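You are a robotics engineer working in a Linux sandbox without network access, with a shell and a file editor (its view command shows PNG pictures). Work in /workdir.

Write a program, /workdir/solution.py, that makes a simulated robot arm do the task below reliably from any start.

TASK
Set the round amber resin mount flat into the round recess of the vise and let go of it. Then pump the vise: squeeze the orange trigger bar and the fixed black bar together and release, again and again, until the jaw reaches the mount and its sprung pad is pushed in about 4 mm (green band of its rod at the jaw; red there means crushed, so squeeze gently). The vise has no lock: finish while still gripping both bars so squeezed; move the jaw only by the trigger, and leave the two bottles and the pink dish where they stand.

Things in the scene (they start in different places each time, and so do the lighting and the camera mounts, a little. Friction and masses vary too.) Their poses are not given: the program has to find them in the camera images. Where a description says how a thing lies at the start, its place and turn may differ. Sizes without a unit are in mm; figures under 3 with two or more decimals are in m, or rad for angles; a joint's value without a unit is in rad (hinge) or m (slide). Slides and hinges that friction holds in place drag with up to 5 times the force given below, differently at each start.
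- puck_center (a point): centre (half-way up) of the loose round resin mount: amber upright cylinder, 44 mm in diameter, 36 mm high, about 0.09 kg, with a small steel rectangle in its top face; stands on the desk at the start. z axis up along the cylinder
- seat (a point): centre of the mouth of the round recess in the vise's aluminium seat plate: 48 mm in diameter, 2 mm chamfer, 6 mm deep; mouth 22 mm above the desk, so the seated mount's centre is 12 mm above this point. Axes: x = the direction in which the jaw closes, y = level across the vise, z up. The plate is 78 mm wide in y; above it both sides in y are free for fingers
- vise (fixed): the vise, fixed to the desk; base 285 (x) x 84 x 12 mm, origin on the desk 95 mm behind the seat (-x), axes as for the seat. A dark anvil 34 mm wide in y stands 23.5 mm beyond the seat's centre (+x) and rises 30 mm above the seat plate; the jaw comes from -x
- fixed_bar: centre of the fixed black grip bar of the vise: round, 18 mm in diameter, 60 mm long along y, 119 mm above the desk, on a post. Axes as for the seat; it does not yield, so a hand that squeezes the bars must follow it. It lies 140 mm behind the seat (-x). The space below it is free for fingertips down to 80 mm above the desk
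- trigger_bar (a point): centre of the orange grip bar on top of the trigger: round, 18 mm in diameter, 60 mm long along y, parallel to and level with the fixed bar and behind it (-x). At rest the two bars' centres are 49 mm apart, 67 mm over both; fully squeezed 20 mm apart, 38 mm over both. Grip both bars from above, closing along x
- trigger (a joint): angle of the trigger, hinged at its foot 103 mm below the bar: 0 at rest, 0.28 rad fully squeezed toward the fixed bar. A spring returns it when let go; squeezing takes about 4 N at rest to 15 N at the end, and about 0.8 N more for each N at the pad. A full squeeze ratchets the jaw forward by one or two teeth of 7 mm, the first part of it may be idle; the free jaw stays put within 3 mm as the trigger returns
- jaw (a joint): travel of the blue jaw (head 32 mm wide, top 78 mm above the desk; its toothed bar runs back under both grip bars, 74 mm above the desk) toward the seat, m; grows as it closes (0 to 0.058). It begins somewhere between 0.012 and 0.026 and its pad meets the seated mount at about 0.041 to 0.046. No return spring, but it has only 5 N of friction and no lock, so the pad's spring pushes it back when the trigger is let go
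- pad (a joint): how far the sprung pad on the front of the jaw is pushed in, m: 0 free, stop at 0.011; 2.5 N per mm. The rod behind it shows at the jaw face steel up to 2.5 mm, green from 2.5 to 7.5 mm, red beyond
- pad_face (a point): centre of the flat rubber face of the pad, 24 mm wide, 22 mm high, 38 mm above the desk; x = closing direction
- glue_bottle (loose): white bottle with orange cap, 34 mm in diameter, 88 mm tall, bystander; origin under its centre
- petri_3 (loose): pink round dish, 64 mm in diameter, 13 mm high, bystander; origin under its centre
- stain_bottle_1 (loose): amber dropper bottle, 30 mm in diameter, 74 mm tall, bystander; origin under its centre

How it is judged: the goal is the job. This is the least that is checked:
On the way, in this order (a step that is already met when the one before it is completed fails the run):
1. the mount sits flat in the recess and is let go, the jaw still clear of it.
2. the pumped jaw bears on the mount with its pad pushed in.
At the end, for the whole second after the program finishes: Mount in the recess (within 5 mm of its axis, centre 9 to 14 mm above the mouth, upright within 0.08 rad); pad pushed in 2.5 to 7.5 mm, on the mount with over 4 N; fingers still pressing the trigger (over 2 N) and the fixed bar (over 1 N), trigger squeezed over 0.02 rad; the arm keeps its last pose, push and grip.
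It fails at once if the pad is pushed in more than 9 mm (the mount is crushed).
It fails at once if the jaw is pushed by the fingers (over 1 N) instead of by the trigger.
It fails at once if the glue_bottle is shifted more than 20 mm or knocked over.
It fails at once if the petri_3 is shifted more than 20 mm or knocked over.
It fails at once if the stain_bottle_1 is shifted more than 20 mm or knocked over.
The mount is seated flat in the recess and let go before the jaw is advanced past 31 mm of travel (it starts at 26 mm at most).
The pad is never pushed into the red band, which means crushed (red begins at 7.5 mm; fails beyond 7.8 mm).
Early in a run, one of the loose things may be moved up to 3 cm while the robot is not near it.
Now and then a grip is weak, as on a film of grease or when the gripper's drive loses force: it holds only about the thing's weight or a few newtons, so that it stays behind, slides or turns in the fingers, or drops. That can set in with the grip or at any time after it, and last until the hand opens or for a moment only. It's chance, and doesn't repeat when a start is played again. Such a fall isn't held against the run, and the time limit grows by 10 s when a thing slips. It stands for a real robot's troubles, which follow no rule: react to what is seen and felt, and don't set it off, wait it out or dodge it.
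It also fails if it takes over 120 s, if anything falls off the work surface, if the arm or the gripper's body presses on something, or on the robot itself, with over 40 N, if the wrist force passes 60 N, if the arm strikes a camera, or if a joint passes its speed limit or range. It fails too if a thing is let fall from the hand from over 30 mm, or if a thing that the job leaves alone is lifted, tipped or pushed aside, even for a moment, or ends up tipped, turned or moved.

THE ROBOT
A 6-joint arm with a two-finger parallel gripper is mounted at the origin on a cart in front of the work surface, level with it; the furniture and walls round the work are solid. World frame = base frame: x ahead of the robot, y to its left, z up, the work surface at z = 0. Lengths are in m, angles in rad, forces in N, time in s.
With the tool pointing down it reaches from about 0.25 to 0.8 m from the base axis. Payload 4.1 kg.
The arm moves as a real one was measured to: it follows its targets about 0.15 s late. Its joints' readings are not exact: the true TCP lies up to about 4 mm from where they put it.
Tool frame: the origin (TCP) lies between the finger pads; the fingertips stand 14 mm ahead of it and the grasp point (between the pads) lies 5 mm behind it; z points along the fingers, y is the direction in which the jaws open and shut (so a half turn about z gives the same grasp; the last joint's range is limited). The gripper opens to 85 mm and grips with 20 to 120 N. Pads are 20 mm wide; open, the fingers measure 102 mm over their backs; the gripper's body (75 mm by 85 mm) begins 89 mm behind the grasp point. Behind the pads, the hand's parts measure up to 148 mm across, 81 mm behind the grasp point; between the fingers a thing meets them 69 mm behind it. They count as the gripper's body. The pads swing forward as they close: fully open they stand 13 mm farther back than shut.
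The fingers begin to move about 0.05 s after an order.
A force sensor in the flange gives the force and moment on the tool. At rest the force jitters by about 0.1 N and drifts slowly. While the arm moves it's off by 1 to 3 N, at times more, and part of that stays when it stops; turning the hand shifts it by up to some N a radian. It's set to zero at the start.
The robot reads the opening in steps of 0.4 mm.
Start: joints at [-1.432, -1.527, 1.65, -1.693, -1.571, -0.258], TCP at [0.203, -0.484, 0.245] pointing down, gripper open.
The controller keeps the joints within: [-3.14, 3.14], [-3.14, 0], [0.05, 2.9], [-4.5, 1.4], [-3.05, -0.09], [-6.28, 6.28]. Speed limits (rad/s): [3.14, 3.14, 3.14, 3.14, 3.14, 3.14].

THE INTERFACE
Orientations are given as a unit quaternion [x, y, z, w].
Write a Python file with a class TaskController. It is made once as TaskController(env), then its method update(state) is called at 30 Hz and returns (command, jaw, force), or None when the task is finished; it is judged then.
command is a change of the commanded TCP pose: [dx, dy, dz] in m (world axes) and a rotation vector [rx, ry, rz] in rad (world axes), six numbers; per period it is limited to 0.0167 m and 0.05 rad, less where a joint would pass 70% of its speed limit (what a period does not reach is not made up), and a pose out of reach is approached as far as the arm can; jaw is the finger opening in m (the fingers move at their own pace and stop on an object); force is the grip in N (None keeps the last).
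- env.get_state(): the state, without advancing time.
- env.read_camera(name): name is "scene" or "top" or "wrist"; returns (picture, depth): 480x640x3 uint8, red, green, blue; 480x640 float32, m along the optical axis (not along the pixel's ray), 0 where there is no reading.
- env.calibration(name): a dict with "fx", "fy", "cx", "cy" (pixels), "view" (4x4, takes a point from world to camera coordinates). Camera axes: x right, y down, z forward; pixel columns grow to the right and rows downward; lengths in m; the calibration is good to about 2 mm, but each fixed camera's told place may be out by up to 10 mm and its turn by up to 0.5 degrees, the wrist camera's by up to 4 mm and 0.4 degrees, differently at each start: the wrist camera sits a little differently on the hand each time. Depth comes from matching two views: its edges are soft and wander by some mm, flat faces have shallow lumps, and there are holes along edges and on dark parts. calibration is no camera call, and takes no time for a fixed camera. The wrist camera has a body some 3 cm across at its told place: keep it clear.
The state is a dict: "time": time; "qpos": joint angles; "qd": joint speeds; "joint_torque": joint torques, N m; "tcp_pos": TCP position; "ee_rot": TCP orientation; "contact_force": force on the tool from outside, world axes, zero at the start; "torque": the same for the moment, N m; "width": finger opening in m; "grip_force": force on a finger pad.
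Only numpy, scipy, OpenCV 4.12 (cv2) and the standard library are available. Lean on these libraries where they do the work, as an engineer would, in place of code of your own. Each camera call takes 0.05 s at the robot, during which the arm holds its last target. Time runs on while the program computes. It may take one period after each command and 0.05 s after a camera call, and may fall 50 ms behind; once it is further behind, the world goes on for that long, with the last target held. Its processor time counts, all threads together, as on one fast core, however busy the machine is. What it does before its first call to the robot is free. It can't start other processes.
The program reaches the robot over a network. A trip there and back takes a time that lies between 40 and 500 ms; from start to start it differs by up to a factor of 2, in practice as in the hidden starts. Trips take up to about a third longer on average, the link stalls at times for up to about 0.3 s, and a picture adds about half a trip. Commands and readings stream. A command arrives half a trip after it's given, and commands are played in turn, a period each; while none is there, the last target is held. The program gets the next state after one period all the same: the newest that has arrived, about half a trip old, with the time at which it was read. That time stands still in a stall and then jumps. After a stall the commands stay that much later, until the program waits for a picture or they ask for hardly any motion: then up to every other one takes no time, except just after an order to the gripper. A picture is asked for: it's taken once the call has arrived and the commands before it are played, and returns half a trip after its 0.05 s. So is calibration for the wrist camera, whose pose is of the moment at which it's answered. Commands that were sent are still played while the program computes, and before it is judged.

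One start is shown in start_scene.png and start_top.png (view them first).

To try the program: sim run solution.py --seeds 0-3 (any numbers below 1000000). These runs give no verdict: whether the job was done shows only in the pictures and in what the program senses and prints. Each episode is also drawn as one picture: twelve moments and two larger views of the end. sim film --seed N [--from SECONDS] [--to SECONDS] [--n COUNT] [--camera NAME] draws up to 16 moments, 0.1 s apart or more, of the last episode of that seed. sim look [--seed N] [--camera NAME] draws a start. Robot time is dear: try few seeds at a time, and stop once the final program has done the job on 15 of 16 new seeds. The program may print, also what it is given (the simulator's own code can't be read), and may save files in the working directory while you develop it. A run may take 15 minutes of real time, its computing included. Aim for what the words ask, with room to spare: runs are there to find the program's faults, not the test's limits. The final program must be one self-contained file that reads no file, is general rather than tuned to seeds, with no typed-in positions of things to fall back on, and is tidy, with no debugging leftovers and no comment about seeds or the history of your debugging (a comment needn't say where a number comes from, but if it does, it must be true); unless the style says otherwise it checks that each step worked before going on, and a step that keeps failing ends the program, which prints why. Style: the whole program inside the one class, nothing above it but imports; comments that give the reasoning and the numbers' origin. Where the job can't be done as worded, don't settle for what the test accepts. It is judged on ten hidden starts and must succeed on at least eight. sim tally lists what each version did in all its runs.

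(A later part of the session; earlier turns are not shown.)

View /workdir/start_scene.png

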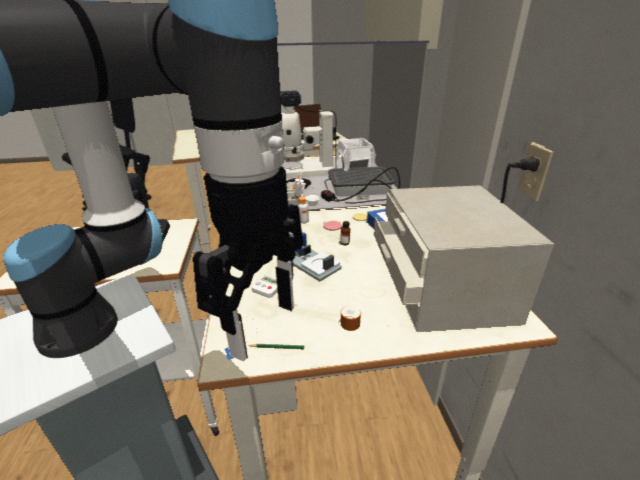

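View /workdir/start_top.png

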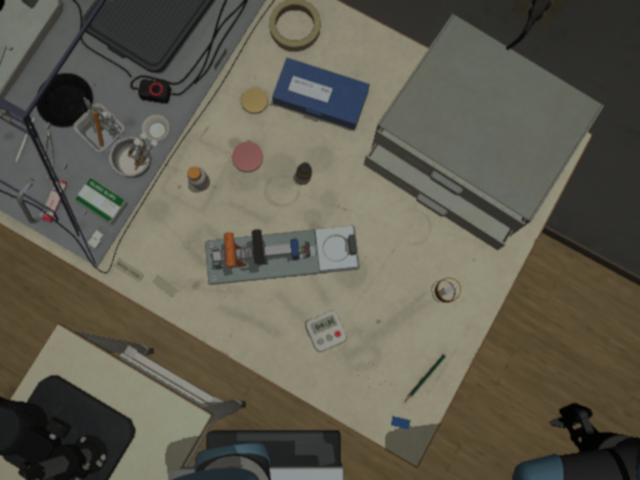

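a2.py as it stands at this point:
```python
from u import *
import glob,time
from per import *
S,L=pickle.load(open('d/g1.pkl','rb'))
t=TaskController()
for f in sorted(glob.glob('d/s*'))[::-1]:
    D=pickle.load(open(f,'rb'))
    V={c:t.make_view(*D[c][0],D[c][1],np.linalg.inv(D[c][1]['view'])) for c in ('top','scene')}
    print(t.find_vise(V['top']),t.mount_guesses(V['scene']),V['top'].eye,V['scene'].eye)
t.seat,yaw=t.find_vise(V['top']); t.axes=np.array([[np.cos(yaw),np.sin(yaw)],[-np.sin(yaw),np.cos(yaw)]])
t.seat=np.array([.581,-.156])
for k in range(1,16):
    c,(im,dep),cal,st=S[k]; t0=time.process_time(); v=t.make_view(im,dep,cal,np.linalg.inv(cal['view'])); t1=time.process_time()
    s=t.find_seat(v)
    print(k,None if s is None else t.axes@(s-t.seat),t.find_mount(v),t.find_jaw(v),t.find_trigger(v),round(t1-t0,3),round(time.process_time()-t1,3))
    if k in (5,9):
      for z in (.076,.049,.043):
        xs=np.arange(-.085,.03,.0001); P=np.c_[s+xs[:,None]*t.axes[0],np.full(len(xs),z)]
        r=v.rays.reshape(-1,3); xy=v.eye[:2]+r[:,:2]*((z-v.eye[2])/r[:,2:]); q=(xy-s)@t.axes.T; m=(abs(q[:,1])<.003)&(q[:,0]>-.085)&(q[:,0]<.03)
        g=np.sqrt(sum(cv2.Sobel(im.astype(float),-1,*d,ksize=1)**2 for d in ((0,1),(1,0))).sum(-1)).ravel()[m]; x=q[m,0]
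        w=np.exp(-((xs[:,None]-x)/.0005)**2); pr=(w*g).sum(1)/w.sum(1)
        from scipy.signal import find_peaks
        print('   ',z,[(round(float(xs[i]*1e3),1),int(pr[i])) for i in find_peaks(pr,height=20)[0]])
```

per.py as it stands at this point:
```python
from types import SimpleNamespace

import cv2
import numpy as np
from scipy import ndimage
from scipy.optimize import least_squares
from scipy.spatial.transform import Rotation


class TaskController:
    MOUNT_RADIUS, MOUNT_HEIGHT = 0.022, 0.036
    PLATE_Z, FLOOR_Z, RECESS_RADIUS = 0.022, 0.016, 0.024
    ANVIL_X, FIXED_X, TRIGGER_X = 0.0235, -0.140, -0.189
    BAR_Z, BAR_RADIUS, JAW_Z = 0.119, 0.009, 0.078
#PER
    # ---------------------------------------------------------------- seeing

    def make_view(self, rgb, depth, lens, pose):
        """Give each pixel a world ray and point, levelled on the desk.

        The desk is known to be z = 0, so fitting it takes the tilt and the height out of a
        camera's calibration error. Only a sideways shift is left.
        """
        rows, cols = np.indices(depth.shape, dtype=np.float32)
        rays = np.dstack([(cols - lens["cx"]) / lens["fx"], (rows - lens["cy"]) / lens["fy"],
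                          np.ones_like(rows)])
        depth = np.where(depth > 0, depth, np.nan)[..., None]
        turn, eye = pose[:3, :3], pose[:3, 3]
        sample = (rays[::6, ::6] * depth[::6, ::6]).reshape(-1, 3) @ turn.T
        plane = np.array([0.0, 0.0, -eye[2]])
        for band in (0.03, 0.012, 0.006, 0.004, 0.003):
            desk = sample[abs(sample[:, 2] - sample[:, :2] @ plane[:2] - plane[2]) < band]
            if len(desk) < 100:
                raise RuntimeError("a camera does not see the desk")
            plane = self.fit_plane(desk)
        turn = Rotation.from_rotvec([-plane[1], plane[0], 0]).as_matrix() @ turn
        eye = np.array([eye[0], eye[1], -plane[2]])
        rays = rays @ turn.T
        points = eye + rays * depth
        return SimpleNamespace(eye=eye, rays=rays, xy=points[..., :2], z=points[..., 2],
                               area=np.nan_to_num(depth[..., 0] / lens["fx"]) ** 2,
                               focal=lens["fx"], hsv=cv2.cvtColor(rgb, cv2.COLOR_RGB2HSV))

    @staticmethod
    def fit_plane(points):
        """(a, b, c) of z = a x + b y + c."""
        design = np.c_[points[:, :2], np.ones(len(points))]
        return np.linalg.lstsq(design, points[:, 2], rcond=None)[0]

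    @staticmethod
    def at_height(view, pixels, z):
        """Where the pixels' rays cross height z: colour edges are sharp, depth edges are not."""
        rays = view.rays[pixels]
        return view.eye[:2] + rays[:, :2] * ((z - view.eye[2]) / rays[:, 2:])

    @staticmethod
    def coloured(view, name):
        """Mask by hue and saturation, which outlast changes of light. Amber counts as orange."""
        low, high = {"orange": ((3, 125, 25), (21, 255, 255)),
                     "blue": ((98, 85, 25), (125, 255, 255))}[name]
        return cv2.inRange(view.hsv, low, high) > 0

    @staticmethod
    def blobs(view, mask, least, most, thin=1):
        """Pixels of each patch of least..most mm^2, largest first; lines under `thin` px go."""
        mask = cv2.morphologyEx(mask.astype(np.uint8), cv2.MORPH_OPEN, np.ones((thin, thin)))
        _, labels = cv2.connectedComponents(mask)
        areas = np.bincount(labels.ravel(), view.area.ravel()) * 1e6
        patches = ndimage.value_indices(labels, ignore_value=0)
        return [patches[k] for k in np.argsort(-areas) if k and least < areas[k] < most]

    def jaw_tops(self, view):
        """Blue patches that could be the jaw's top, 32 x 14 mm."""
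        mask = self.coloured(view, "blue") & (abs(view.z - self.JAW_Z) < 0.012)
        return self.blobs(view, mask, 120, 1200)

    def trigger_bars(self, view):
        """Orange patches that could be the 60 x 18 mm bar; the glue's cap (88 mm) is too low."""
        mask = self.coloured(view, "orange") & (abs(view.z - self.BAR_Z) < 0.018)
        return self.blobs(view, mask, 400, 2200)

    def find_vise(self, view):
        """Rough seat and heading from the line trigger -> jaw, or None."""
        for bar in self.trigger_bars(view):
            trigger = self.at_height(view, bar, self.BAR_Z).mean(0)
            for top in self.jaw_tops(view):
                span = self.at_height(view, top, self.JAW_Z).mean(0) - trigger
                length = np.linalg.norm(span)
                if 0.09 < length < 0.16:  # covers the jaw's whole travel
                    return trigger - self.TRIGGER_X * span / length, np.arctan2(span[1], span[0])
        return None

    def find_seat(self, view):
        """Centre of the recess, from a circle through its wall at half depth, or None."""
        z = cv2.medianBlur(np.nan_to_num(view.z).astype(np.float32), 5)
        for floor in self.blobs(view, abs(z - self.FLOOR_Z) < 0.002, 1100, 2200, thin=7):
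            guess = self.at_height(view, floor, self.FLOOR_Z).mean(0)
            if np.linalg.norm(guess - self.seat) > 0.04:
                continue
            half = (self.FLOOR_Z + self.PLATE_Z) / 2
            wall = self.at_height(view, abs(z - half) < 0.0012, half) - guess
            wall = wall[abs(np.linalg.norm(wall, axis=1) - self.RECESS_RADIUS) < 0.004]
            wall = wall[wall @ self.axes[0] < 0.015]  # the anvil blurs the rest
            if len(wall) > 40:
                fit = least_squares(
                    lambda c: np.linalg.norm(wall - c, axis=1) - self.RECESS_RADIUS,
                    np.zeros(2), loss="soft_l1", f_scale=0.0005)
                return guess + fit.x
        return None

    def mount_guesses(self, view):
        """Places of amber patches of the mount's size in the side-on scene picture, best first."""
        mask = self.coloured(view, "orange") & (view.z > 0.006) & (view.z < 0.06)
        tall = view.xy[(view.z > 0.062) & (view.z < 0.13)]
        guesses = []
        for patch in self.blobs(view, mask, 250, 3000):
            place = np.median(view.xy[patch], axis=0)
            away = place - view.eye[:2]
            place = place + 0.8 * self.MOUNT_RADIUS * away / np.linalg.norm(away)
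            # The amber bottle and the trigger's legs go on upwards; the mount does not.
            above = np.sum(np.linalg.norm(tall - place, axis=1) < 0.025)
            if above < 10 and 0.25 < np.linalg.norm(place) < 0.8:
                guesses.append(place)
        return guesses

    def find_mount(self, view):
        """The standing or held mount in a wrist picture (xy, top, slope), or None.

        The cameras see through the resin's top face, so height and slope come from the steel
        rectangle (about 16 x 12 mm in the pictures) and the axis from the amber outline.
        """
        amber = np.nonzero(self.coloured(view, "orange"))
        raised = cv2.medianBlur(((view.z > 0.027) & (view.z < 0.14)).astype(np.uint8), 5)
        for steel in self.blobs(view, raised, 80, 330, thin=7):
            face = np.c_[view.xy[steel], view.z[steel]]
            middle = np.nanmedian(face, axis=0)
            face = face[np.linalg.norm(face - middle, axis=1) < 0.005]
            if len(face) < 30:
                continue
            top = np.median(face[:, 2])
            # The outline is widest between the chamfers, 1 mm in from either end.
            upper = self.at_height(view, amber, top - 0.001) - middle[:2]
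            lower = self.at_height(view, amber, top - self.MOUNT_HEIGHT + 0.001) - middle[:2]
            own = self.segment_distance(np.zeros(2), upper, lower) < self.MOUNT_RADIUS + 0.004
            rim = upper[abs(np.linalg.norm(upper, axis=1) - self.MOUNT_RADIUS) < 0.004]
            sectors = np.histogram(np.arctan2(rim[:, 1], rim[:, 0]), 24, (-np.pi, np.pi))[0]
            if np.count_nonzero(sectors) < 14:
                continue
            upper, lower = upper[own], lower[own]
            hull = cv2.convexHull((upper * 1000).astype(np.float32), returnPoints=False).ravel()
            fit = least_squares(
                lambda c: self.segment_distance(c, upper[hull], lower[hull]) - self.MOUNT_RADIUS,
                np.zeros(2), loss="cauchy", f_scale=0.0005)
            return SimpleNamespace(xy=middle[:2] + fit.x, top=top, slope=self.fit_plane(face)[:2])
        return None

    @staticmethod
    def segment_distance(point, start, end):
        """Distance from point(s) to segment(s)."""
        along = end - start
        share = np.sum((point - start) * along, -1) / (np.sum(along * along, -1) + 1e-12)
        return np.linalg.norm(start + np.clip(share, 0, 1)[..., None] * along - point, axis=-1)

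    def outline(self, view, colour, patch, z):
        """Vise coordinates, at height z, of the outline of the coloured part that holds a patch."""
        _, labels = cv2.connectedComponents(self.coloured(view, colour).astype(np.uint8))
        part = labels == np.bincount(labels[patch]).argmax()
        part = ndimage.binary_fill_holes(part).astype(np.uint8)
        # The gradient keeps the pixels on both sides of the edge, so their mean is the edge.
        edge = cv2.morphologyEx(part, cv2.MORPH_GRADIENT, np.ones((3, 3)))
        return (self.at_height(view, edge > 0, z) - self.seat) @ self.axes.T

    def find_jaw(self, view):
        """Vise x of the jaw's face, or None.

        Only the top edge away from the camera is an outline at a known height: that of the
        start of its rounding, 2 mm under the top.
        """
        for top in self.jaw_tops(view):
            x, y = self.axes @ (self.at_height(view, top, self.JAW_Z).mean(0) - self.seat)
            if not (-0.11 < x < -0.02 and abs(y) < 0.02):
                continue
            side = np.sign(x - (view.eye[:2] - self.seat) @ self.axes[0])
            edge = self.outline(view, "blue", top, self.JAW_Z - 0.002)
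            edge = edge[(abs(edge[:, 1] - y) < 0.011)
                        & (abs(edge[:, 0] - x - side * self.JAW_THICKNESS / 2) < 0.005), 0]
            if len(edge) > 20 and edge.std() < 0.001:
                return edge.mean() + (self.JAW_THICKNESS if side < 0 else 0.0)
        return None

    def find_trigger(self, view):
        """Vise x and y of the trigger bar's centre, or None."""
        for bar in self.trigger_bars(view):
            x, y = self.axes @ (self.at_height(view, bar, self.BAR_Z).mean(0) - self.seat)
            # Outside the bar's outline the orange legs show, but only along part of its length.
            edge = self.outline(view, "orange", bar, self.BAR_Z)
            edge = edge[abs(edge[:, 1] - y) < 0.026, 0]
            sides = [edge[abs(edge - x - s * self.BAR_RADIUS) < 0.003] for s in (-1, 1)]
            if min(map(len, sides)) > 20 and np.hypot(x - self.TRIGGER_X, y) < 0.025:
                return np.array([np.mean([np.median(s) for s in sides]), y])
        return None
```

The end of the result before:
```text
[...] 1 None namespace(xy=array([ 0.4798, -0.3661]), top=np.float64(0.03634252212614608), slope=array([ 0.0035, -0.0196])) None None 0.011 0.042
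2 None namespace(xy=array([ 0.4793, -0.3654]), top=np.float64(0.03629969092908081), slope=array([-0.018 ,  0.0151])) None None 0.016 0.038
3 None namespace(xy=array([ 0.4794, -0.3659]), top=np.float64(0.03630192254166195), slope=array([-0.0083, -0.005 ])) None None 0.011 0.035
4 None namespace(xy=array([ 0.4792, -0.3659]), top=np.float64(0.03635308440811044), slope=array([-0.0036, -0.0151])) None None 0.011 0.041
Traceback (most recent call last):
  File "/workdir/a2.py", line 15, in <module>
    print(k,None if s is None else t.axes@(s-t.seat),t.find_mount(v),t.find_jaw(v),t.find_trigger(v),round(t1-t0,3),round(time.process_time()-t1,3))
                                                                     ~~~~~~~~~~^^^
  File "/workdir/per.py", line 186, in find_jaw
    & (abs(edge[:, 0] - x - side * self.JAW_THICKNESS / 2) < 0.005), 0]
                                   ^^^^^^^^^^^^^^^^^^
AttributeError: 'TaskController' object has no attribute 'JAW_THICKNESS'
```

```bash
cd /workdir; sed -i 's/^#PER/    JAW_THICKNESS = 0.014\n#PER/' per.py; python3 a2.py | tail -n +7
```

```text
5 [0.0016 0.0007] None -0.06308828260249695 [-0.1863 -0.0043] 0.01 0.049
    0.076 [(-79.3, 132), (-77.6, 35), (-65.7, 37), (-61.2, 121), (-58.9, 107), (-54.4, 157), (-50.9, 89), (-45.5, 56), (-42.3, 146), (-37.1, 43), (-34.9, 69), (-33.2, 135), (-25.1, 25), (-23.6, 28), (9.6, 96), (16.7, 55), (21.0, 26)]
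    0.049 [(-84.1, 137), (-82.1, 34), (-69.3, 38), (-64.4, 124), (-61.9, 109), (-57.0, 158), (-53.1, 88), (-47.4, 57), (-43.9, 151), (-38.4, 45), (-35.9, 70), (-34.1, 140), (-25.3, 26), (-23.6, 30), (12.2, 102), (20.0, 57), (24.6, 26)]
    0.043 [(-83.2, 34), (-70.1, 38), (-65.1, 125), (-62.6, 110), (-57.6, 158), (-53.7, 87), (-47.8, 57), (-44.3, 152), (-38.6, 44), (-36.0, 68), (-34.3, 141), (-25.4, 27), (-23.6, 31), (12.8, 105), (20.8, 59), (25.4, 26)]
6 [0.0014 0.    ] None -0.06332389517755821 None 0.041 0.132
7 [0.0015 0.    ] None -0.06354648558058212 None 0.047 0.047
8 [0.0014 0.0003] None -0.06293368111314214 None 0.012 0.04
9 [ 0.0006 -0.0014] None -0.06495198817485057 [-0.1872 -0.0056] 0.011 0.05
    0.076 [(-80.4, 104), (-76.8, 24), (-65.5, 68), (-64.4, 83), (-63.2, 69), (-58.7, 53), (-53.8, 55), (-52.0, 36), (-48.6, 149), (-38.1, 26), (-7.4, 107), (-3.0, 29), (1.0, 65), (12.6, 25), (22.9, 141)]
    0.049 [(-82.9, 32), (-81.0, 32), (-79.3, 36), (-76.6, 155), (-74.8, 45), (-59.2, 164), (-56.1, 61), (-54.9, 83), (-52.8, 52), (-47.4, 57), (-45.6, 44), (-41.8, 147), (-32.3, 30), (-31.5, 28), (3.0, 121), (9.5, 32), (12.3, 61), (24.8, 26)]
    0.043 [(-82.1, 34), (-81.7, 34), (-80.3, 35), (-78.4, 35), (-75.7, 145), (-73.9, 45), (-58.0, 164), (-55.1, 61), (-53.6, 83), (-51.5, 52), (-46.0, 60), (-44.2, 44), (-40.3, 153), (-30.5, 30), (5.3, 117), (12.1, 33), (14.8, 60), (27.5, 26), (28.6, 22)]
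10 [ 0.0006 -0.0012] None -0.06508986362014371 [-0.188  -0.0055] 0.043 0.161
11 None None -0.06357238571538783 [-0.1866 -0.0038] 0.034 0.086
12 [0.0044 0.0005] None -0.06149007337309433 [-0.184  -0.0055] 0.012 0.052
13 [0.0042 0.0002] None -0.06152561850990139 [-0.184  -0.0054] 0.01 0.057
14 [0.0043 0.0002] None -0.061528344271341025 [-0.184  -0.0054] 0.012 0.054
15 [0.0044 0.0002] None -0.06147471465003609 [-0.1838 -0.0158] 0.014 0.053
```

```bash
cd /workdir; python3 - <<'E'
s=open('per.py').read()
s=s.replace('''                fit = least_squares(
                    lambda c: np.linalg.norm(wall - c, axis=1) - self.RECESS_RADIUS,
                    np.zeros(2), loss="soft_l1", f_scale=0.0005)
                return guess + fit.x
''','''                fit = least_squares(lambda c: np.linalg.norm(wall - c[:2], axis=1) - c[2],
                                    [0, 0, self.RECESS_RADIUS], loss="soft_l1", f_scale=0.0005)
                return guess + fit.x[:2]
''')
open('per.py','w').write(s)
open('part_see.txt','w').write(s.split('#PER\n')[1])
E
python3 a2.py | tail -n +7 | grep -v '^  '
cat > part_head.txt <<'E'
from types import SimpleNamespace

import cv2
import numpy as np
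from scipy import ndimage
from scipy.optimize import least_squares
from scipy.spatial.transform import Rotation


class TaskController:
    MOUNT_RADIUS, MOUNT_HEIGHT = 0.022, 0.036
    PLATE_Z, FLOOR_Z, RECESS_RADIUS = 0.022, 0.016, 0.024
    ANVIL_X, FIXED_X, TRIGGER_X = 0.0235, -0.140, -0.189
    BAR_Z, BAR_RADIUS, JAW_Z = 0.119, 0.009, 0.078
    JAW_THICKNESS, PAD_REACH = 0.013, 0.020
    RATE, OPEN = 30, 0.085

    def __init__(self, env):
        self.env = env
        self.state = env.get_state()
        self.pos = np.array(self.state["tcp_pos"], dtype=float)
        self.rot = Rotation.from_quat(self.state["ee_rot"])
        self.width, self.force = self.OPEN, 25.0
        self.steps = self.run()

    def update(self, state):
        self.state = state
        try:
            return next(self.steps), self.width, self.force
        except StopIteration:
            return None
        except RuntimeError as reason:
            print(f"Giving up: {reason}.")
            return None

    def run(self):
        yield from self.locate_vise()
        yield from self.seat_mount()
        yield from self.straddle_bars()
        yield from self.pump()

    # ---------------------------------------------------------------- the mount

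    def locate_vise(self):
        self.lens = self.env.calibration("wrist")
        self.hand_eye = np.linalg.inv(self.lens["view"] @ self.tool_pose())
        for _ in range(3):
            view = self.picture("top")
            found = self.find_vise(view)
            if found:
                break
        else:
            raise RuntimeError("the top camera does not show the vise")
        self.set_vise(*found)
        z = cv2.medianBlur(np.nan_to_num(view.z).astype(np.float32), 3)
        solid = (z > 0.03) & (z < 0.23) & np.isfinite(view.z)
        self.obstacles = np.c_[view.xy[solid], z[solid]]
        for height in (0.17, 0.19, 0.21):
            yield from self.move([*self.seat, height], self.yaw)
            view = yield from self.look()
            seat = self.find_seat(view)
            if seat is not None:
                trigger = self.on_vise(self.TRIGGER_X, 0, 0)[:2]
                self.set_vise(seat, self.yaw)
                self.dbg('seat',seat,self.yaw,self.find_jaw(view))
                return
        raise RuntimeError("the wrist camera does not show the recess")

    def set_vise(self, seat, yaw):
        self.seat, self.yaw = seat, yaw
        self.axes = np.array([[np.cos(yaw), np.sin(yaw)], [-np.sin(yaw), np.cos(yaw)]])

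    def on_vise(self, x, y, z):
        return np.array([*(self.seat + np.array([x, y]) @ self.axes), z])

    def seat_mount(self):
        for _ in range(5):
            mount = yield from self.search_mount()
            yield from self.grasp(mount)
            yield from self.carry()
            yield from self.insert()
            yield from self.let_go()
            view = yield from self.look()
            mount = self.find_mount(view)
            self.dbg('seated',mount,self.axes@(mount.xy-self.seat),self.find_jaw(view))
            return

    def search_mount(self):
        for guess in self.mount_guesses(self.picture("scene")):
            yaw = self.free_yaw(guess)
            yield from self.move([*guess, 0.15], yaw)
            mount = self.find_mount((yield from self.look()))
            self.dbg('mount',guess,yaw-self.yaw,mount)
            if mount:
                return mount
        raise RuntimeError("no mount")

    def free_yaw(self, place):
        """Hand heading for a grasp on the desk: as for the vise, unless that is a tight fit."""
        near = self.obstacles - [*place, 0]
        reach = np.linalg.norm(near[:, :2], axis=1)
        near = near[(reach < 0.16) & (near[:, 2] > 0.045)]  # lower things include the mount
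        # Fingers, linkage, body and camera: centre x, half sizes in x and y, lowest point.
        parts = [(0, 0.015, 0.055, 0.0), (0, 0.02, 0.074, 0.05), (0, 0.04, 0.045, 0.10),
                 (self.hand_eye[0, 3], 0.025, 0.04, 0.16)]

        def merit(turn):
            local = Rotation.from_euler("z", -self.yaw - turn).apply(near)
            room = 0.04
            for centre, half_x, half_y, low in parts:
                gap = abs(local[local[:, 2] > low, :2] - [centre, 0]) - [half_x, half_y]
                room = np.linalg.norm(np.maximum(gap, 0), axis=1).min(initial=room)
            return room - 0.005 * abs(turn)

        return self.yaw + max(np.radians(np.arange(-105, 106, 15)), key=merit)

    def grasp(self, mount):
        yield from self.move([*mount.xy, mount.top + 0.03])
        mount = self.find_mount((yield from self.look()))
        self.dbg('mount',mount)
        yield from self.move([*mount.xy, mount.top - 0.010], speed=0.12)
        yield from self.hold(0.2)
        self.width = 0.0
        yield from self.hold(1.0)
        self.dbg('grip',self.state['width'],self.state['grip_force'],self.state['contact_force'])

    def carry(self):
        yield from self.move([*self.pos[:2], 0.075])
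        yield from self.move(self.on_vise(-0.006,-0.08,0.075),self.yaw)
        yield from self.move(self.on_vise(-0.008,0,0.075))

    def insert(self):
        view = yield from self.look()
        mount = self.find_mount(view)
        self.dbg('held',mount,self.axes@(mount.xy-self.pos[:2]),mount.top-self.pos[2],self.find_seat(view))
        self.camera_shift = (mount.xy - self.pos[:2]) @ self.rot.apply([0, 1, 0])[:2]
        goal = self.pos + [*(self.seat - mount.xy), self.FLOOR_Z + self.MOUNT_HEIGHT - mount.top]
        yield from self.move(goal + [0, 0, 0.009], speed=0.08)
        yield from self.hold(0.6)
        f0=self.state['contact_force'].copy()
        self.dbg('insert')
        while self.pos[2] > goal[2] - 0.001 and self.state['contact_force'][2]-f0[2] < 5:
            yield self.step(self.pos - [0, 0, 0.005 / self.RATE])
        yield from self.hold(0.6)
        self.dbg('in',self.pos-goal,self.state['tcp_pos']-goal,self.state['contact_force']-f0)

    def let_go(self):
        self.width = 0.060
        yield from self.hold(0.4)
        yield from self.move([*self.pos[:2], 0.17])
        self.width = self.OPEN

    def straddle_bars(self):
        middle = (self.FIXED_X + self.TRIGGER_X) / 2
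        yield from self.move(self.on_vise(middle, 0, 0.17), self.yaw - np.pi / 2)
        view = yield from self.look()
        self.dbg('bars',self.find_trigger(view),self.find_jaw(view),self.find_vise(view),self.seat,self.yaw)
        self.set_vise(*self.find_vise(view))
        t=self.find_trigger(view)
        self.set_vise(self.on_vise(t[0]-self.TRIGGER_X,t[1],0)[:2],self.yaw)
        self.dbg('bars',t,self.find_jaw(view),self.camera_shift)
        self.trim = self.camera_shift
        yield from self.move(self.grip_pose(.067)+[0,0,.03], self.yaw - np.pi / 2)
        yield from self.move(self.grip_pose(.067),speed=.08)

    def grip_pose(self,w):
        tip = 0.014 - 0.013 * (w / self.OPEN) ** 3
        return self.on_vise(self.FIXED_X+self.BAR_RADIUS+self.trim-min(w,.067)/2,0,self.BAR_Z-0.012+tip)

    def ramp(self,w,speed):
        n=max(int(abs(w-self.width)/speed*30),1); w0=self.width
        for i in range(1,n+4):
            self.width=w0+(w-w0)*np.clip((i-3)/n,0,1)
            yield self.step(self.grip_pose(w0+(w-w0)*min(i/n,1)))

    def pad(self):
        view = yield from self.look()
        c=self.find_jaw(view)+self.PAD_REACH-(self.ANVIL_X-.044)
        f=self.state['contact_force']-self.f0
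        self.dbg('pad %.2f w %.1f cmd %.1f grip %.1f'%(c*1e3,self.state['width']*1e3,self.width*1e3,self.state['grip_force']),self.axes@f[:2],f[2].round(1),self.find_trigger(view),(self.state['tcp_pos']-self.pos)*1e3)
        return c

    def pump(self):
        self.width=.072; self.force=45
        yield from self.hold(.8)
        self.f0=self.state['contact_force'].copy()
        c=yield from self.pad()
        for k in range(5):
            while self.width>.0401 and c<.004:
                yield from self.ramp(max(.040,self.width-min(.008,max(.0015,(.001-c)/.6))),.010)
                c=yield from self.pad()
                fx=self.axes[0]@(self.state['contact_force']-self.f0)[:2]
                self.trim+=np.clip(fx*2e-5,-.0005,.0005)
            if c>=.004: break
            yield from self.ramp(.072,.03)
            c=yield from self.pad()
        for d in (.0005,-.0005,-.0005,.0005):
            self.trim+=d
            yield from self.move(self.grip_pose(self.width)); yield from self.pad()
        for self.force in (35,30,25,20,45):
            yield from self.hold(.3); self.dbg('force',self.force); yield from self.pad()

    # ---------------------------------------------------------------- moving

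    def tool_pose(self):
        pose = np.eye(4)
        pose[:3, :3] = Rotation.from_quat(self.state["ee_rot"]).as_matrix()
        pose[:3, 3] = self.state["tcp_pos"]
        return pose

    def step(self, pos, rot=None):
        rot = self.rot if rot is None else rot
        command = np.r_[pos - self.pos, (rot * self.rot.inv()).as_rotvec()]
        self.pos, self.rot = pos, rot
        return command

    def hold(self, seconds):
        for _ in range(round(seconds * self.RATE)):
            yield np.zeros(6)

    def move(self, pos, yaw=None, speed=0.35):
        start, start_rot = self.pos, self.rot
        shift, turn = np.array(pos) - start, np.zeros(3)
        if yaw is not None:
            turn = (Rotation.from_euler("xz", [np.pi, yaw]) * start_rot.inv()).as_rotvec()
        length = np.linalg.norm(shift)
        seconds = max(1.875 * length / speed, 1.875 * np.linalg.norm(turn) / 1.35, 2*np.sqrt(length), 0.2)
        for t in np.linspace(0, 1, int(seconds * self.RATE) + 2)[1:]:
            share = t ** 3 * (10 - 15 * t + 6 * t * t)
            yield self.step(start + share * shift, Rotation.from_rotvec(share * turn) * start_rot)

    def look(self):
        yield from self.hold(0.33)
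        return self.picture("wrist")

    def picture(self, name):
        rgb, depth = self.env.read_camera(name)
        self.state = self.env.get_state()
        if name == "wrist":
            return self.make_view(rgb, depth, self.lens, self.tool_pose() @ self.hand_eye)
        lens = self.env.calibration(name)
        return self.make_view(rgb, depth, lens, np.linalg.inv(lens["view"]))

E
cat > part_dbg.txt <<'E'


import pickle, os
np.set_printoptions(precision=4,suppress=True,linewidth=200,legacy='1.25')
Base=TaskController
class TaskController(Base):
    def __init__(s,env):
        s.shots=[]; s.log=[]; super().__init__(env)
    def dbg(s,*a): print('%.1f'%s.state['time'],*a)
    def make_view(s,*a):
        s.shots.append((s.state,a)); return super().make_view(*a)
    def update(s,st):
        try: r=super().update(st)
        except Exception:
            import traceback; print(traceback.format_exc()); r=None
        s.log.append((st,s.pos,s.width,s.force))
        if r is None:
            n='/workdir/d/r%d.pkl'%os.getpid(); print(n); pickle.dump((s.shots,s.log,s.seat,s.yaw),open(n,'wb'))
        return r
E
cat part_head.txt part_see.txt part_dbg.txt > dev.py; sim run dev.py --seeds 1
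```

```text
5 [0.002  0.0007] None -0.06308828260249695 [-0.1863 -0.0043] 0.01 0.052
6 [0.0014 0.    ] None -0.06332389517755821 None 0.047 0.13
7 [0.0014 0.    ] None -0.06354648558058212 None 0.046 0.052
8 [0.0014 0.0003] None -0.06293368111314214 None 0.011 0.042
9 [ 0.0007 -0.0014] None -0.06495198817485057 [-0.1872 -0.0056] 0.01 0.049
10 [ 0.0009 -0.0011] None -0.06508986362014371 [-0.188  -0.0055] 0.041 0.169
11 None None -0.06357238571538783 [-0.1866 -0.0038] 0.046 0.067
12 [0.0044 0.0005] None -0.06149007337309433 [-0.184  -0.0055] 0.01 0.051
13 [0.0043 0.0002] None -0.06152561850990139 [-0.184  -0.0054] 0.01 0.053
14 [0.0043 0.0002] None -0.061528344271341025 [-0.184  -0.0054] 0.01 0.052
15 [0.0044 0.0002] None -0.06147471465003609 [-0.1838 -0.0158] 0.01 0.053
seed 1: stopped at 93.09 s: the program stopped with an error, or used up its computing time (93.09 s, 0.28 s of it while the program computed)
  peaks (forces smoothed over 0.04 s; joint_speed as a share of its limit): {'wrist_N': 20.01, 'joint_speed': 0.48}
  printed:
    Traceback (most recent call last):
      File "/workdir/dev.py", line 446, in update
        n='/workdir/d/r%d.pkl'%os.getpid(); print(n); pickle.dump((s.shots,s.log,s.seat,s.yaw),open(n,'wb'))
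                                                      ~~~~~~~~~~~^^^^^^^^^^^^^^^^^^^^^^^^^^^^^^^^^^^^^^^^^^^
    OSError: [Errno 27] File too large
    4.1 seat [ 0.5814 -0.1571] -1.3146389896029373 -0.0654879768782535
    6.8 mount [ 0.4784 -0.3763] 0.0 namespace(xy=array([ 0.4789, -0.366 ]), top=0.036155378059642196, slope=array([-0.0114, -0.0149]))
    8.2 mount namespace(xy=array([ 0.4792, -0.3659]), top=0.036206565893959625, slope=array([ 0.0082, -0.0065]))
    10.1 grip 0.042066000000000006 26.597979880661015 [-0.7723  0.4011  3.8899]
    13.0 held namespace(xy=array([ 0.5812, -0.1487]), top=0.084742381109943, slope=array([-0.02  ,  0.0031])) [-0.0002  0.0019] 0.009742381109943007 None
    14.2 insert
    16.8 in [ 0.     0.    -0.001] [ 0.0006 -0.0003  0.0001] [-3.2686  0.8222 14.407 ]
    18.8 seated namespace(xy=array([ 0.5825, -0.1579]), top=0.05233325391892807, slope=array([-0.0071,  0.0293])) [0.001  0.0008] -0.06533047889148083
    21.8 bars [-0.1849 -0.0054] -0.06256088414017619 (array([ 0.5792, -0.1614]), -1.303554545528867) [ 0.5814 -0.1571] -1.3146389896029373
    21.8 bars [-0.1885 -0.    ] -0.06664589844251428 -0.001917749200557055
    24.7 pad -26.12 w 72.0 cmd 72.0 grip 0.0 [-0.1398 -0.3485] -0.2 [-0.1891 -0.0005] [0.002  0.0014 0.0078]
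    26.4 pad -26.03 w 64.2 cmd 64.0 grip 2.5 [-5.3271 -0.6883] 3.5 [-0.1856 -0.0003] [0.0077 0.5835 0.1421]
    28.2 pad -25.81 w 56.1 cmd 56.0 grip 7.6 [-12.2591  -2.6851] 9.6 [-0.1793  0.0002] [-0.0372  1.3227  0.3542]
    30.0 pad -21.12 w 48.3 cmd 48.0 grip 10.1 [-12.1983  -3.0515] 13.0 [-0.1715  0.0005] [0.0518 1.2789 0.5594]
    31.8 pad -15.81 w 40.2 cmd 40.0 grip 11.6 [-11.2954  -4.3561] 15.5 None [0.1472 1.1642 0.7705]
    33.8 pad -15.97 w 72.0 cmd 72.0 grip 0.0 [ 0.177  -1.3641] -0.0 [-0.1891 -0.0005] [-0.0003 -0.0014  0.0097]
    35.5 pad -15.86 w 64.2 cmd 64.0 grip 3.4 [-5.0479 -2.0128] 4.4 [-0.1864 -0.0002] [-0.0458  0.5745  0.1323]
    37.3 pad -15.90 w 56.1 cmd 56.0 grip 3.3 [-4.7108 -1.3196] 4.4 [-0.179   0.0002] [0.0725 0.5382 0.2396]
    39.3 pad -14.36 w 48.3 cmd 48.0 grip 11.8 [-8.2858 -3.6047] 11.6 [-0.1718  0.0004] [0.0354 0.8707 0.5211]
    41.0 pad -8.94 w 40.2 cmd 40.0 grip 13.2 [-8.6743 -4.8324] 14.2 None [0.0993 0.796  0.6942]
    43.2 pad -9.05 w 72.0 cmd 72.0 grip 0.0 [ 0.0144 -1.4339] -0.8 [-0.189  -0.0005] [-0.0033 -0.0042 -0.    ]
    44.9 pad -8.96 w 64.2 cmd 64.0 grip 4.7 [-2.2177 -1.638 ] 1.9 [-0.1866 -0.0002] [-0.0355  0.287   0.0699]
    46.7 pad -9.01 w 56.1 cmd 56.0 grip 4.5 [-2.2293 -2.5233] 3.0 [-0.1792  0.0002] [0.0127 0.2624 0.1548]
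    48.5 pad -7.41 w 48.3 cmd 48.0 grip 13.0 [-5.7626 -3.6088] 9.7 [-0.1719  0.0005] [-0.0386  0.5924  0.3935]
    50.3 pad -2.02 w 40.2 cmd 40.0 grip 14.4 [-5.1486 -5.4429] 13.5 None [0.0204 0.5536 0.6049]
    52.3 pad -2.09 w 72.0 cmd 72.0 grip 0.0 [ 0.1604 -0.5268] 0.0 [-0.189  -0.0004] [-0.0092 -0.0084  0.0053]
    53.8 pad -1.99 w 66.8 cmd 66.9 grip 1.5 [ 0.4872 -0.7305] -0.2 [-0.189  -0.0004] [ 0.0108 -0.0839 -0.0011]
    55.2 pad -2.01 w 62.0 cmd 61.9 grip 5.1 [-0.5043 -1.3638] 1.1 [-0.1848  0.0001] [-0.0141  0.095   0.0802]
    56.8 pad -2.05 w 56.8 cmd 56.8 grip 5.2 [-1.5929 -1.748 ] 1.7 [-0.1801  0.0003] [-0.0247  0.0977  0.0911]
    58.3 pad -2.05 w 52.0 cmd 51.8 grip 7.0 [-2.4791 -1.921 ] 4.0 [-0.1753  0.0004] [-0.027   0.157   0.1632]
    59.8 pad 0.17 w 46.9 cmd 46.7 grip 15.9 [-4.917  -5.4024] 9.4 [-0.1708  0.0006] [-0.0722  0.4891  0.4107]
    60.9 pad 1.06 w 45.4 cmd 45.2 grip 17.5 [-5.0421 -6.0698] 10.5 [-0.1693  0.0005] [-0.0619  0.4875  0.4691]
    62.0 pad 1.83 w 43.9 cmd 43.7 grip 19.2 [-4.3325 -6.8405] 11.5 [-0.1679  0.0007] [-0.0525  0.4695  0.5156]
    63.2 pad 2.68 w 42.4 cmd 42.2 grip 20.8 [-4.2929 -6.4858] 12.3 [-0.1665  0.0005] [-0.0476  0.4713  0.5529]
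    64.3 pad 3.61 w 41.3 cmd 40.7 grip 22.5 [-4.6995 -6.5718] 12.8 [-0.165   0.0002] [-0.0406  0.4697  0.5899]
    65.4 pad 3.98 w 40.6 cmd 40.0 grip 23.4 [-4.5017 -6.1907] 13.0 [-0.1644  0.0002] [-0.0222  0.4314  0.6062]
    67.4 pad 3.04 w 72.0 cmd 72.0 grip 0.0 [ 0.3309 -1.1969] -0.1 [-0.189  -0.0004] [-0.0152 -0.0009  0.0003]
    68.4 pad 2.98 w 70.5 cmd 70.5 grip 0.0 [-0.1276 -1.0209] -0.2 [-0.189  -0.0004] [-0.011  -0.002  -0.0005]
    69.5 pad 2.99 w 69.0 cmd 69.0 grip 0.0 [ 0.5383 -1.2584] 0.2 [-0.1891 -0.0004] [-0.0113  0.0022  0.0043]
    70.6 pad 2.99 w 67.5 cmd 67.5 grip 1.3 [ 3.6536 -0.6729] 0.3 [-0.1891 -0.0004] [ 0.0722 -0.3122  0.0735]
    71.7 pad 3.02 w 66.1 cmd 66.0 grip 6.2 [ 3.0634 -1.2784] 0.1 [-0.1887 -0.0004] [ 0.0581 -0.2735  0.1015]
    72.8 pad 3.06 w 64.6 cmd 64.5 grip 6.0 [ 2.4306 -1.9868] 1.3 [-0.1874 -0.0003] [ 0.0583 -0.2257  0.1264]
    73.9 pad 3.08 w 63.1 cmd 63.0 grip 5.8 [ 1.9246 -1.9848] 0.8 [-0.1859 -0.    ] [ 0.0404 -0.1952  0.1178]
    75.0 pad 3.01 w 61.6 cmd 61.5 grip 5.9 [ 1.4294 -1.9955] 0.9 [-0.1845 -0.    ] [ 0.0407 -0.1656  0.1291]
    76.1 pad 3.06 w 60.1 cmd 60.0 grip 5.9 [ 1.0798 -1.6232] 1.7 [-0.1831  0.0002] [ 0.0305 -0.1474  0.1289]
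    77.1 pad 2.98 w 58.7 cmd 58.5 grip 5.9 [ 1.1562 -1.3565] 2.0 [-0.1818  0.0001] [ 0.0269 -0.1243  0.138 ]
    78.2 pad 2.99 w 57.2 cmd 57.0 grip 6.0 [ 1.2389 -2.1172] 0.9 [-0.1804  0.0002] [ 0.0222 -0.1075  0.1516]
    79.4 pad 3.10 w 55.7 cmd 55.5 grip 6.7 [ 0.4092 -2.1838] 1.8 [-0.179   0.0002] [ 0.0125 -0.0576  0.1658]
    80.4 pad 3.06 w 54.2 cmd 54.0 grip 11.7 [-1.6384 -3.4773] 4.9 [-0.178   0.0003] [-0.0271  0.1483  0.248 ]
    81.5 pad 3.37 w 52.8 cmd 52.5 grip 18.3 [-3.5254 -4.9794] 7.8 [-0.177   0.0006] [-0.0746  0.3864  0.3354]
    82.6 pad 4.02 w 51.3 cmd 51.0 grip 20.1 [-3.6756 -5.5176] 9.2 [-0.1757  0.0004] [-0.0814  0.4123  0.3727]
    83.9 pad 4.01 w 51.3 cmd 51.0 grip 19.2 [-6.2655 -5.8885] 9.9 [-0.1757  0.0005] [-0.1413  0.677   0.3781]
    84.9 pad 3.98 w 51.3 cmd 51.0 grip 19.5 [-3.5635 -5.3131] 8.2 [-0.1758  0.0005] [-0.0618  0.3894  0.3769]
    86.0 pad 3.92 w 51.3 cmd 51.0 grip 20.0 [-0.3781 -4.61  ] 6.6 [-0.1759  0.0004] [0.0291 0.0564 0.387 ]
    87.1 pad 4.05 w 51.3 cmd 51.0 grip 19.7 [-3.1238 -5.4789] 8.3 [-0.1757  0.0003] [-0.0606  0.3469  0.3835]
    87.4 force 35
    88.2 pad 4.02 w 51.3 cmd 51.0 grip 19.7 [-2.9504 -5.571 ] 8.0 [-0.1757  0.0007] [-0.0586  0.3463  0.3877]
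    88.5 force 30
    89.4 pad 4.09 w 51.3 cmd 51.0 grip 19.7 [-3.1077 -5.5262] 8.2 [-0.1757  0.0003] [-0.0611  0.347   0.3772]
    89.7 force 25
    90.5 pad 4.01 w 51.3 cmd 51.0 grip 19.7 [-3.2297 -5.5163] 8.1 [-0.1758  0.0004] [-0.0577  0.3461  0.3784]
    90.8 force 20
    91.8 pad 4.02 w 51.3 cmd 51.0 grip 19.7 [-3.3424 -5.5665] 8.4 [-0.1758  0.0005] [-0.0625  0.3474  0.3792]
    92.0 force 45
    93.0 pad 4.01 w 51.3 cmd 51.0 grip 19.7 [-3.364  -5.3368] 8.0 [-0.1758  0.0006] [-0.0606  0.3469  0.3835]
    /workdir/d/r1190.pkl
seed 1 drawn, picture: /workdir/pics/film_4_1.png
1 run
```

View /workdir/pics/film_4_1.png

```bash
cd /workdir; ls -la d; rm -f d/r*.pkl; df -h . | tail -1; sim film --seed 1 --from 58 --to 66 --n 4 --camera wrist
```

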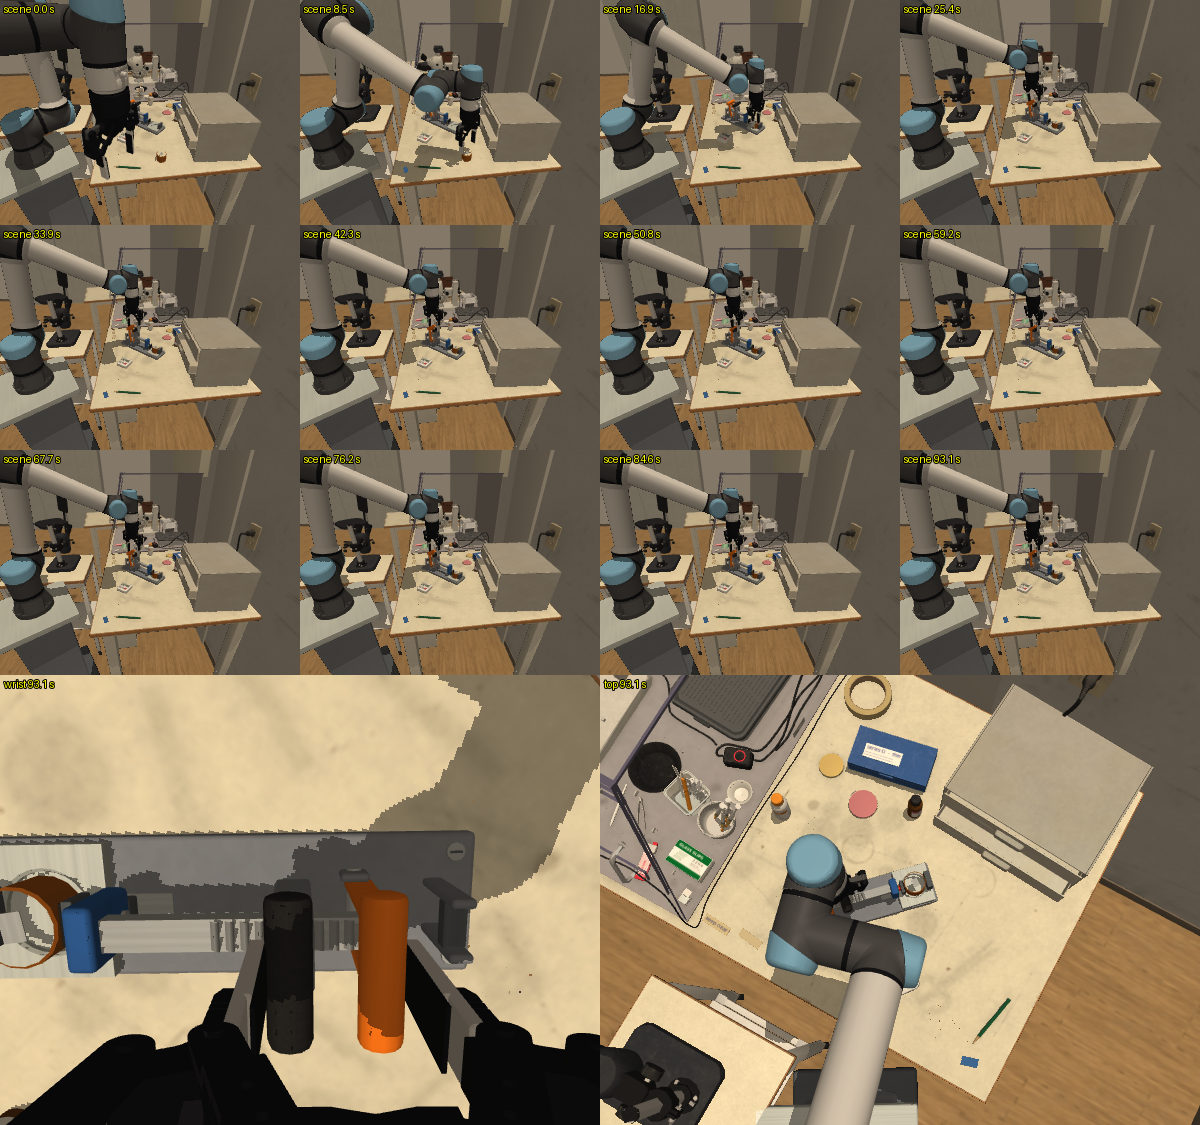

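```text
total 112180
drwxr-xr-x 2 agent agent     4096 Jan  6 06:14 .
drwxr-xr-x 4 agent agent     4096 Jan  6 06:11 ..
-rw-r--r-- 1 agent agent 34844634 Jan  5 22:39 g1.pkl
-rw-r--r-- 1 agent agent 67108864 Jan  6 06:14 r1190.pkl
-rw-r--r-- 1 agent agent  6452948 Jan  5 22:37 s0_968.pkl
-rw-r--r-- 1 agent agent  6452948 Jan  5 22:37 s1_969.pkl
/dev/vda        252G  1.8G   80G   3% /
picture: /workdir/pics/part_0_1.png
```

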